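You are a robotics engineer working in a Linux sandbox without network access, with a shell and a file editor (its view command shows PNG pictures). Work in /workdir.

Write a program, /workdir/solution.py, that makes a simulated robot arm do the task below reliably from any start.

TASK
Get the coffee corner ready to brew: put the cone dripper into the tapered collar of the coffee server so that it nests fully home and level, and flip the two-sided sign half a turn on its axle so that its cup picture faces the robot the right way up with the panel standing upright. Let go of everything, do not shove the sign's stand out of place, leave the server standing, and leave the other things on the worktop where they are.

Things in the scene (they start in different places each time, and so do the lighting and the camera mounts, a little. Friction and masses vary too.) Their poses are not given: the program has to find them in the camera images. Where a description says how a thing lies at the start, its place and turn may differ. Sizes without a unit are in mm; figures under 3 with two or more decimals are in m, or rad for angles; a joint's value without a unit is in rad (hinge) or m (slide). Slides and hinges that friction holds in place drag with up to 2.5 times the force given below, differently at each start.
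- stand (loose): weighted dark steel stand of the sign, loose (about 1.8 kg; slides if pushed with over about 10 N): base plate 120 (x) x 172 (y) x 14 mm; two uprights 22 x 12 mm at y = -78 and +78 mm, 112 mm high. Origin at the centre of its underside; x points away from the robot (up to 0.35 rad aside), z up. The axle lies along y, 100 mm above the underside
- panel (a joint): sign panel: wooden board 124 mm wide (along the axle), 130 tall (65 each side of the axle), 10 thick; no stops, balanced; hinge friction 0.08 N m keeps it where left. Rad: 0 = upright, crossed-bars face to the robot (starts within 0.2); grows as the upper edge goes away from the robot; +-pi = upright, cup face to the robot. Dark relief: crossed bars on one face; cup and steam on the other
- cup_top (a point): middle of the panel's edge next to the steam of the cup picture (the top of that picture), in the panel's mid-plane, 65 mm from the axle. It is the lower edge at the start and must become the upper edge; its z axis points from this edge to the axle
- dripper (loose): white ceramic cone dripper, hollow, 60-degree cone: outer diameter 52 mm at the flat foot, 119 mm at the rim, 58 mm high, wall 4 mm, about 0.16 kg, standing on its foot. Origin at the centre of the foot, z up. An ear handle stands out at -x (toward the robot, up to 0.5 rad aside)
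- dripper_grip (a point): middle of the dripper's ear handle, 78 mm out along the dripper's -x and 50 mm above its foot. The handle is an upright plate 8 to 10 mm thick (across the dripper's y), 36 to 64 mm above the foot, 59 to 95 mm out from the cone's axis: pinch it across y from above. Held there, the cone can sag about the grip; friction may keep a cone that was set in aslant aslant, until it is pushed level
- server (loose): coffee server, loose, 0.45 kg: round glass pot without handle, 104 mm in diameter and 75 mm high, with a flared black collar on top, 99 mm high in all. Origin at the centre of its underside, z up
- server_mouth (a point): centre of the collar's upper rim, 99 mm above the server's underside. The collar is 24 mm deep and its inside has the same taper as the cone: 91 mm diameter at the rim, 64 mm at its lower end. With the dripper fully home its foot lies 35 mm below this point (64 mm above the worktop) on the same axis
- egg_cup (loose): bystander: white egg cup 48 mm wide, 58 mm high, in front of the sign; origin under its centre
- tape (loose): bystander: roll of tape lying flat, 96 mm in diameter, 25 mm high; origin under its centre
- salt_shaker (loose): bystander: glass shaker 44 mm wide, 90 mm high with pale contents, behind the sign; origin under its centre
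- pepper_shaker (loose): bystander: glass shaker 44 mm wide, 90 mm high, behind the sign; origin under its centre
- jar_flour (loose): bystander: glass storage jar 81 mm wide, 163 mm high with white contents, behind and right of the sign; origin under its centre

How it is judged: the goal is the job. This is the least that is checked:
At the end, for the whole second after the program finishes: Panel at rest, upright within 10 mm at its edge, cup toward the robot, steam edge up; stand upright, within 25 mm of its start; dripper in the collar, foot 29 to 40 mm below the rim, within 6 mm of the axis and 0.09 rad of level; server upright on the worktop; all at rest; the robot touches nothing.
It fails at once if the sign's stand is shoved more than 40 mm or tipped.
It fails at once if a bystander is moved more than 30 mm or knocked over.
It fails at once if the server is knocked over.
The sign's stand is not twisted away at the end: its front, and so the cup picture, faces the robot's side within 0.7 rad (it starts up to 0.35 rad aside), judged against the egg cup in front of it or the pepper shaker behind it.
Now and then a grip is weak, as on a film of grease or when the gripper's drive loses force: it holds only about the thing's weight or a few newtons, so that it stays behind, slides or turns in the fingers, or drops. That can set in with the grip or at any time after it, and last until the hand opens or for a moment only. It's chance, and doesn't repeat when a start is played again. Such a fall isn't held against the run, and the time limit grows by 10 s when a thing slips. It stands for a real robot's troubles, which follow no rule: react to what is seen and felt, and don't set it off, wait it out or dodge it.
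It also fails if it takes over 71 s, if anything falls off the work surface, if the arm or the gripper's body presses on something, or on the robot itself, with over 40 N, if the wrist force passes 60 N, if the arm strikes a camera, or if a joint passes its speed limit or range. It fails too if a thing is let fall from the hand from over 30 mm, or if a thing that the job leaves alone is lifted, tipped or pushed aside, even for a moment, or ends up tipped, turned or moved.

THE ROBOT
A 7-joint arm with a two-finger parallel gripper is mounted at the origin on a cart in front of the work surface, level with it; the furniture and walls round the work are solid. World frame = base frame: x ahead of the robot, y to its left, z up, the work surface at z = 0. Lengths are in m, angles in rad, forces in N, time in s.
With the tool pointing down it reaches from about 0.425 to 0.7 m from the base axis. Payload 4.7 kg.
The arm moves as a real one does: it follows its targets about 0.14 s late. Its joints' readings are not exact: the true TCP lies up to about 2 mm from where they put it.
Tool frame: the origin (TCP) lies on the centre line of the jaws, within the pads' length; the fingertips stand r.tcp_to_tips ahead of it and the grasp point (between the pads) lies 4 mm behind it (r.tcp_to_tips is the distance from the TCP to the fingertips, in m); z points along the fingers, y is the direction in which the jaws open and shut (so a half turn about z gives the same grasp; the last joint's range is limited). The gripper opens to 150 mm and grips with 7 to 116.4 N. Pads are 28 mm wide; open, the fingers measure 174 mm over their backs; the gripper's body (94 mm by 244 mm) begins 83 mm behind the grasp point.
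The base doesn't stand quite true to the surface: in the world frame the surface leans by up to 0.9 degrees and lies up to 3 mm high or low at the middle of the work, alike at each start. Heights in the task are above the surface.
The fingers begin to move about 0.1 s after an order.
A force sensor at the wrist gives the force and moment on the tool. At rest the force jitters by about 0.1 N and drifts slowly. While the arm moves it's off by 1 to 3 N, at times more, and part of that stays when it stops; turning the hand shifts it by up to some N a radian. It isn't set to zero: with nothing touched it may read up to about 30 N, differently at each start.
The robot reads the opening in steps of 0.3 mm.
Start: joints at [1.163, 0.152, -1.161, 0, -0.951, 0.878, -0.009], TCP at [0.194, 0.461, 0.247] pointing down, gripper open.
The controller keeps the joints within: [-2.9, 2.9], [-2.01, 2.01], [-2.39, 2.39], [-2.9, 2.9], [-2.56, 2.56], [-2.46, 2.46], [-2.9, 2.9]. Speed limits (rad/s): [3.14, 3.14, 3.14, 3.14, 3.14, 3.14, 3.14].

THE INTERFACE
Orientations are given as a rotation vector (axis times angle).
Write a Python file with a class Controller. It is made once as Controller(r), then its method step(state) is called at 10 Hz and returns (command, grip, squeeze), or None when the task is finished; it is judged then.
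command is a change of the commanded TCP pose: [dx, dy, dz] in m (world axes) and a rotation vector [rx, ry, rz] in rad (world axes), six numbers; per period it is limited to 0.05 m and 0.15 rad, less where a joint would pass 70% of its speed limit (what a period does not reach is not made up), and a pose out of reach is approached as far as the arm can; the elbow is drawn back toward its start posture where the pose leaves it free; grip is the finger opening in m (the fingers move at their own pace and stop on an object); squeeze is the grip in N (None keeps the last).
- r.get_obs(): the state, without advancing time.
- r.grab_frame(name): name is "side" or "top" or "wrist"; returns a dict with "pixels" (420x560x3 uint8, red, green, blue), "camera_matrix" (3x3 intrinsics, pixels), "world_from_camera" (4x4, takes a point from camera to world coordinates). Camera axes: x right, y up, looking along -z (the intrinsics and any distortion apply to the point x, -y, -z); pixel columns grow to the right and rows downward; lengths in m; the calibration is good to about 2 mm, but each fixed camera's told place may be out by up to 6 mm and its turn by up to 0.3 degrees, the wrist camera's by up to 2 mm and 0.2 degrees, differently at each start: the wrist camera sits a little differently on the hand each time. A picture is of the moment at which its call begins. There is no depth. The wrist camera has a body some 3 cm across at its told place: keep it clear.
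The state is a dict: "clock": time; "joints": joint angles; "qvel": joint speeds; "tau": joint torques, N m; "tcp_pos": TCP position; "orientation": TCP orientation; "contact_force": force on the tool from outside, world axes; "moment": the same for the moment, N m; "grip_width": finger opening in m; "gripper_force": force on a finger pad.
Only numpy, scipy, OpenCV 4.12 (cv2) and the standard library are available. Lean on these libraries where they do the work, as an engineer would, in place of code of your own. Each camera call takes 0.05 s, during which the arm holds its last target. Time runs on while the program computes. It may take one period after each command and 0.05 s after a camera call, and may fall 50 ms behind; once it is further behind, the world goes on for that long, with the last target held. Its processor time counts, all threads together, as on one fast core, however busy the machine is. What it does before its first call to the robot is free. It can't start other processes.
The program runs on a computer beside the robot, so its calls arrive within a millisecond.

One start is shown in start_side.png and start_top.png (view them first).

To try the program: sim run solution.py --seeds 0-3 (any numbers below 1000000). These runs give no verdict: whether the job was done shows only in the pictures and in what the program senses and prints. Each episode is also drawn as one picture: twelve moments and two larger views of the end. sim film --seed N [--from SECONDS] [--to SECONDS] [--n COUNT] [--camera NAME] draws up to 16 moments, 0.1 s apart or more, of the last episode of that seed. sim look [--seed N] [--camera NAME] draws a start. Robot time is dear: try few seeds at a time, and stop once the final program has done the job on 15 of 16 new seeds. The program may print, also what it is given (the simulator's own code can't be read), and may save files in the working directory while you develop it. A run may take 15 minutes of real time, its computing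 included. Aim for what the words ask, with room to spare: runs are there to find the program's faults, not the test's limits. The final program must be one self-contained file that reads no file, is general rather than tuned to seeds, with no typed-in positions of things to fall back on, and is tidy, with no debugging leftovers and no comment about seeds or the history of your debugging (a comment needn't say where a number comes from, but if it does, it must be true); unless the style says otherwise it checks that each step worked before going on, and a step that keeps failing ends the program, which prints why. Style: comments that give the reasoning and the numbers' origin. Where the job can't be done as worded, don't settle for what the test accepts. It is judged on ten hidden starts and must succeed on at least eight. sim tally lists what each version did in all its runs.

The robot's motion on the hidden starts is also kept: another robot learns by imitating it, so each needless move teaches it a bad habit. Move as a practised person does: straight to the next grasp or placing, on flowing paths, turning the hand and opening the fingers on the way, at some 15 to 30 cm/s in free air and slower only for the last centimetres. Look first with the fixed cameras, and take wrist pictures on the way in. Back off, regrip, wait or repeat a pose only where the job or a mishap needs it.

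View /workdir/start_side.png

View /workdir/start_top.png

```bash
cd /workdir; ls -la; sim --help; sim run --help; sim look --help; sim film --help; nproc; python3 -c "import sys,scipy,cv2;print(sys.version,scipy.__version__,cv2.__version__)"; pip list 2>/dev/null
```

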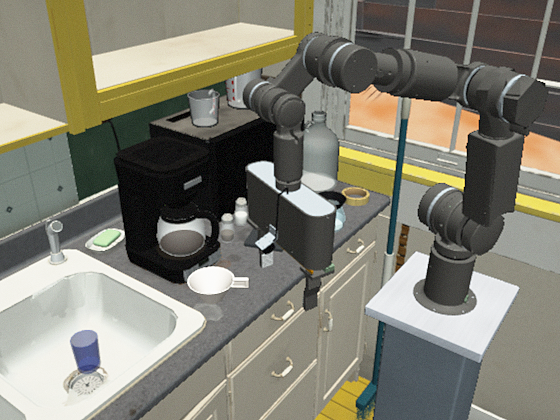

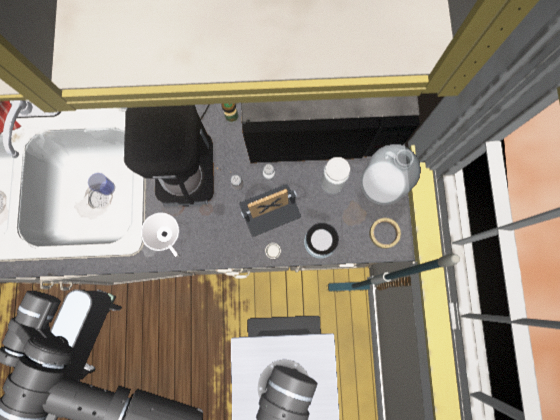

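```text
total 824
drwxr-xr-x  3 agent agent   4096 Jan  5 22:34 .
drwxr-xr-x 23 root  root    4096 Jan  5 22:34 ..
drwxr-xr-x  2 agent agent   4096 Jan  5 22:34 pics
-rw-r--r--  1 agent agent 438389 Jan  1  1970 start_side.png
-rw-r--r--  1 agent agent 387827 Jan  1  1970 start_top.png
usage: sim [-h] {run,look,film,tally} ...

positional arguments:
  {run,look,film,tally}

options:
  -h, --help            show this help message and exit
usage: sim run [-h] [--seeds SEEDS] [--film] program

positional arguments:
  program

options:
  -h, --help     show this help message and exit
  --seeds SEEDS
  --film
usage: sim look [-h] [--seed SEED] [--camera CAMERA]

options:
  -h, --help       show this help message and exit
  --seed SEED
  --camera CAMERA
usage: sim film [-h] [--seed SEED] [--from START] [--to STOP] [--n N]
                [--camera CAMERA]

options:
  -h, --help       show this help message and exit
  --seed SEED
  --from START
  --to STOP
  --n N
  --camera CAMERA
4
3.13.15 (main, Aug  5 2026, 12:25:43) [GCC 15.3.0] 1.16.1 4.12.0
```

```bash
cd /workdir; ls pics; sim tally; for s in 0 1 2; do sim look --seed $s; done; sim look --seed 0 --camera wrist; sim look --seed 0 --camera top; ls -la pics; python3 -c "import matplotlib" ; python3 -c "import PIL"
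```

```text
no runs yet
picture: /workdir/pics/look_1.png
picture: /workdir/pics/look_2.png
picture: /workdir/pics/look_3.png
picture: /workdir/pics/look_4.png
picture: /workdir/pics/look_5.png
total 1976
drwxr-xr-x 2 agent agent   4096 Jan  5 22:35 .
drwxr-xr-x 3 agent agent   4096 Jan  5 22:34 ..
-rw-r--r-- 1 agent agent 436684 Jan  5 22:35 look_1.png
-rw-r--r-- 1 agent agent 438653 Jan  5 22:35 look_2.png
-rw-r--r-- 1 agent agent 439484 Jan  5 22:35 look_3.png
-rw-r--r-- 1 agent agent 305022 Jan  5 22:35 look_4.png
-rw-r--r-- 1 agent agent 384826 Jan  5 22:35 look_5.png
Traceback (most recent call last):
  File "<string>", line 1, in <module>
    import matplotlib
ModuleNotFoundError: No module named 'matplotlib'
```

View /workdir/pics/look_4.png

```bash
cd /workdir; for s in 1 2 3 4 5 6 7 8; do sim look --seed $s --camera top; done; python3 -c "
import cv2,numpy as np
ims=[cv2.resize(cv2.imread(f'pics/look_{i}.png')[130:290,120:430],None,fx=2,fy=2,interpolation=cv2.INTER_CUBIC) for i in range(5,14)]
cv2.imwrite('m.png',np.vstack([np.hstack(ims[i:i+3]) for i in (0,3,6)]))"
```

View /workdir/m.png

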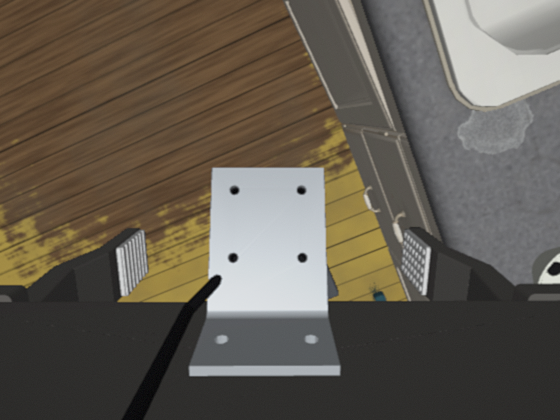

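```text
picture: /workdir/pics/look_6.png
picture: /workdir/pics/look_7.png
picture: /workdir/pics/look_8.png
picture: /workdir/pics/look_9.png
picture: /workdir/pics/look_10.png
picture: /workdir/pics/look_11.png
picture: /workdir/pics/look_12.png
picture: /workdir/pics/look_13.png
```

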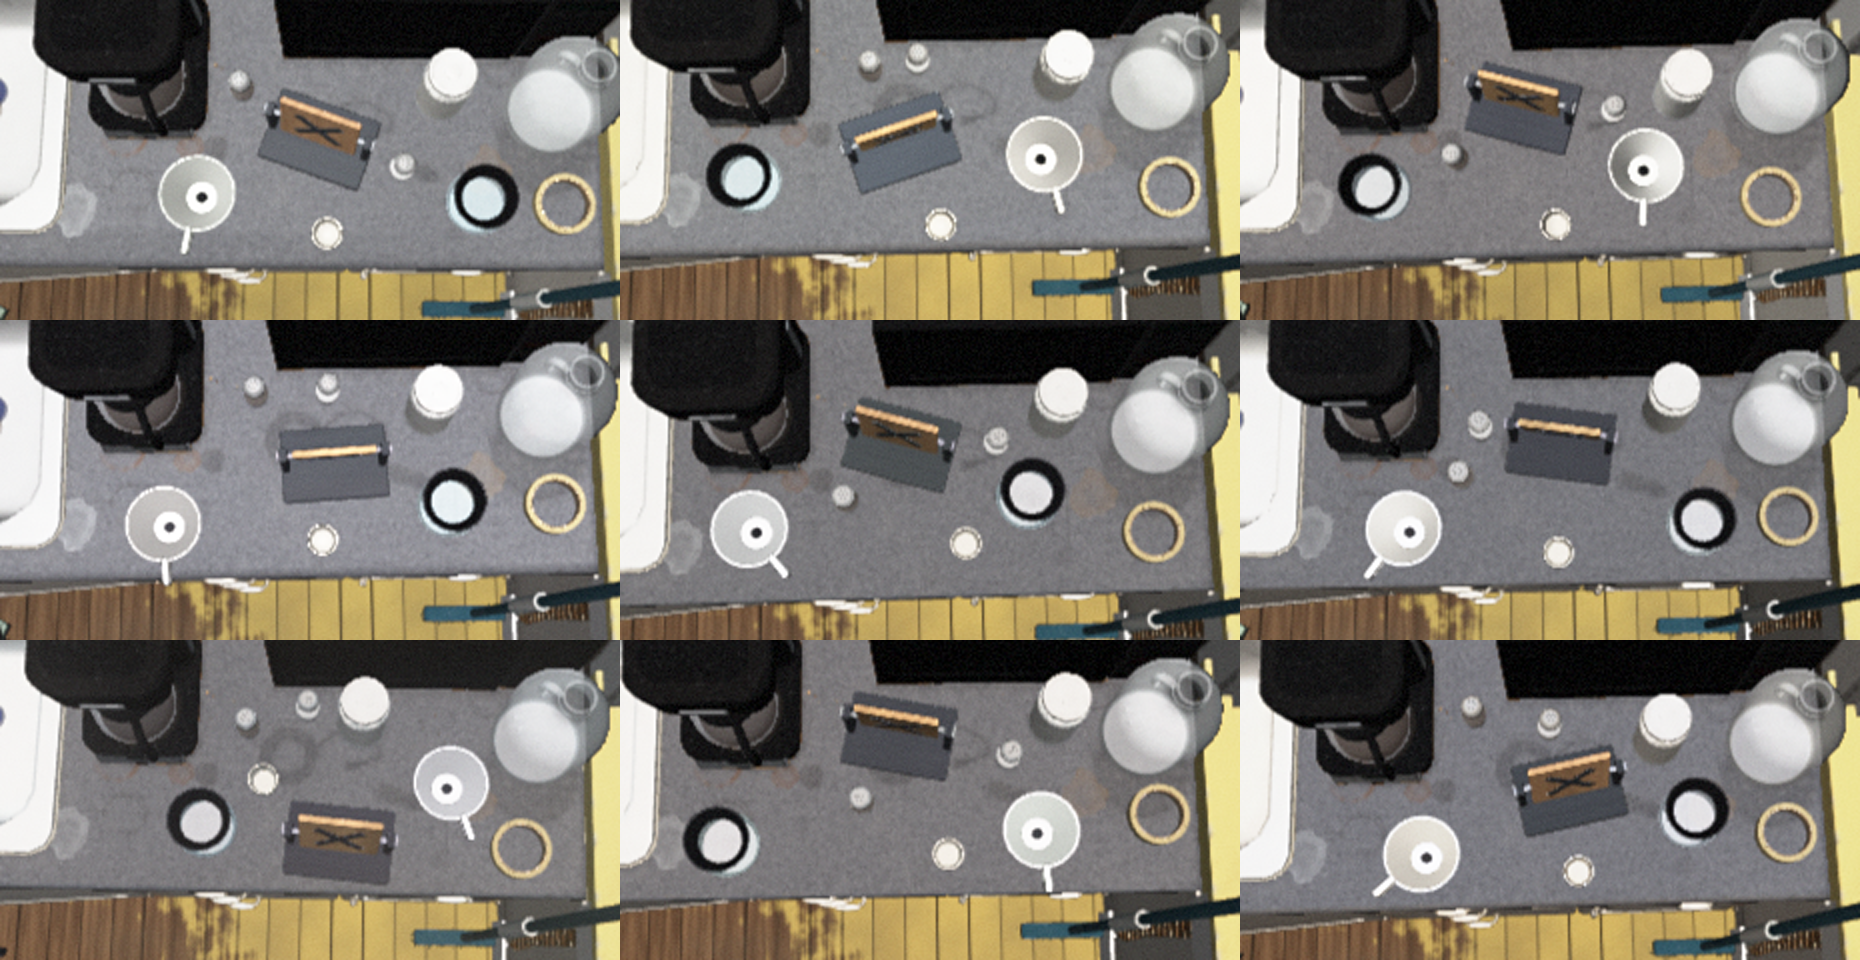

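```bash
cd /workdir; mkdir -p dev data; cat > dev/probe.py <<'E'
import numpy as np, pickle, time, os
class Controller:
    def __init__(s,r):
        s.r=r
        print([a for a in dir(r) if not a.startswith('_')], r.tcp_to_tips)
    def step(s,st):
        np.set_printoptions(precision=4,suppress=True)
        print(st)
        fr={n:s.r.grab_frame(n) for n in('top','side','wrist')}
        for n,f in fr.items():
            print(n,{k:v for k,v in f.items() if k!='pixels'})
        pickle.dump((st,fr),open('/workdir/data/probe_%d.pkl'%len(os.listdir('/workdir/data')),'wb'))
        return None
E
sim run dev/probe.py --seeds 0-1; ls data
```

```text
seed 0: ran (1.45 s)
  peaks (forces smoothed over 0.04 s; joint_speed as a share of its limit): {'wrist_N': 4.31, 'joint_speed': 0.02}
  printed:
    ['Unreachable', 'get_obs', 'grab_frame', 'tcp_to_tips'] 0.008
    {'clock': 0.0, 'joints': array([ 1.1578,  0.159 , -1.1717,  0.0045, -0.9564,  0.874 , -0.0093]), 'qvel': array([-0.0064, -0.0218,  0.0098, -0.0009, -0.0048,  0.0185,  0.0003]), 'tau': array([  0.1005, -28.6596,  22.8347,  -0.8857,   2.7903,   0.1824,
             0.0479]), 'tcp_pos': array([0.1928, 0.4564, 0.2374]), 'orientation': array([ 1.7222, -2.605 ,  0.0109]), 'contact_force': array([  4.9951,   9.6781, -16.2157]), 'moment': array([ 0.4349, -0.055 ,  0.1   ]), 'gripper_force': 0.0, 'grip_width': 0.149838}
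    top {'camera_matrix': array([[431.6609,   0.    , 283.5904],
           [  0.    , 431.6609, 208.0803],
           [  0.    ,   0.    ,   1.    ]]), 'world_from_camera': array([[ 0.0026,  0.9837, -0.1799,  0.2948],
           [-1.    ,  0.0035,  0.0047,  0.0151],
           [ 0.0052,  0.1799,  0.9837,  1.3779],
           [ 0.    ,  0.    ,  0.    ,  1.    ]])}
    side {'camera_matrix': array([[557.083 ,   0.    , 283.0347],
           [  0.    , 557.083 , 209.1311],
           [  0.    ,   0.    ,   1.    ]]), 'world_from_camera': array([[-0.8241,  0.2444, -0.511 , -0.3633],
           [-0.5662, -0.381 ,  0.731 ,  1.2312],
           [-0.016 ,  0.8917,  0.4523,  0.8544],
           [ 0.    ,  0.    ,  0.    ,  1.    ]])}
    wrist {'camera_matrix': array([[361.2737,   0.    , 279.1408],
           [  0.    , 361.2737, 204.3723],
           [  0.    ,   0.    ,   1.    ]]), 'world_from_camera': array([[ 0.9204,  0.3774,  0.102 ,  0.2273],
           [-0.3909,  0.8918,  0.2278,  0.527 ],
           [-0.005 , -0.2496,  0.9683,  0.4322],
           [ 0.    ,  0.    ,  0.    ,  1.    ]])}
seed 1: ran (1.45 s)
  peaks (forces smoothed over 0.04 s; joint_speed as a share of its limit): {'wrist_N': 4.31, 'joint_speed': 0.02}
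  printed:
    ['Unreachable', 'get_obs', 'grab_frame', 'tcp_to_tips'] 0.008
    {'clock': 0.0, 'joints': array([ 1.1579,  0.1591, -1.1717,  0.0045, -0.9564,  0.874 , -0.0094]), 'qvel': array([-0.0061, -0.0209,  0.0144,  0.0011, -0.0045,  0.0167,  0.001 ]), 'tau': array([  0.1075, -28.6076,  22.8598,  -0.8238,   2.8367,   0.2023,
             0.0471]), 'tcp_pos': array([0.1928, 0.4564, 0.2374]), 'orientation': array([ 1.7222, -2.6049,  0.0109]), 'contact_force': array([ 1.4626, -9.1711, -4.18  ]), 'moment': array([ 0.0113, -0.0566,  0.1186]), 'gripper_force': 0.0, 'grip_width': 0.149838}
    top {'camera_matrix': array([[431.6609,   0.    , 283.5904],
           [  0.    , 431.6609, 208.0803],
           [  0.    ,   0.    ,   1.    ]]), 'world_from_camera': array([[-0.0191,  0.9876, -0.1557,  0.2946],
           [-0.9998, -0.0179,  0.0095,  0.0044],
           [ 0.0066,  0.1558,  0.9878,  1.3734],
           [ 0.    ,  0.    ,  0.    ,  1.    ]])}
    side {'camera_matrix': array([[557.083 ,   0.    , 283.0347],
           [  0.    , 557.083 , 209.1311],
           [  0.    ,   0.    ,   1.    ]]), 'world_from_camera': array([[-0.8316,  0.2525, -0.4947, -0.3458],
           [-0.5554, -0.392 ,  0.7334,  1.2363],
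           [-0.0087,  0.8846,  0.4662,  0.8777],
           [ 0.    ,  0.    ,  0.    ,  1.    ]])}
    wrist {'camera_matrix': array([[361.2737,   0.    , 279.1408],
           [  0.    , 361.2737, 204.3723],
           [  0.    ,   0.    ,   1.    ]]), 'world_from_camera': array([[ 0.9204,  0.3774,  0.102 ,  0.2273],
           [-0.3909,  0.8918,  0.2278,  0.527 ],
           [-0.005 , -0.2496,  0.9683,  0.4322],
           [ 0.    ,  0.    ,  0.    ,  1.    ]])}
2 run
probe_0.pkl
probe_1.pkl
```

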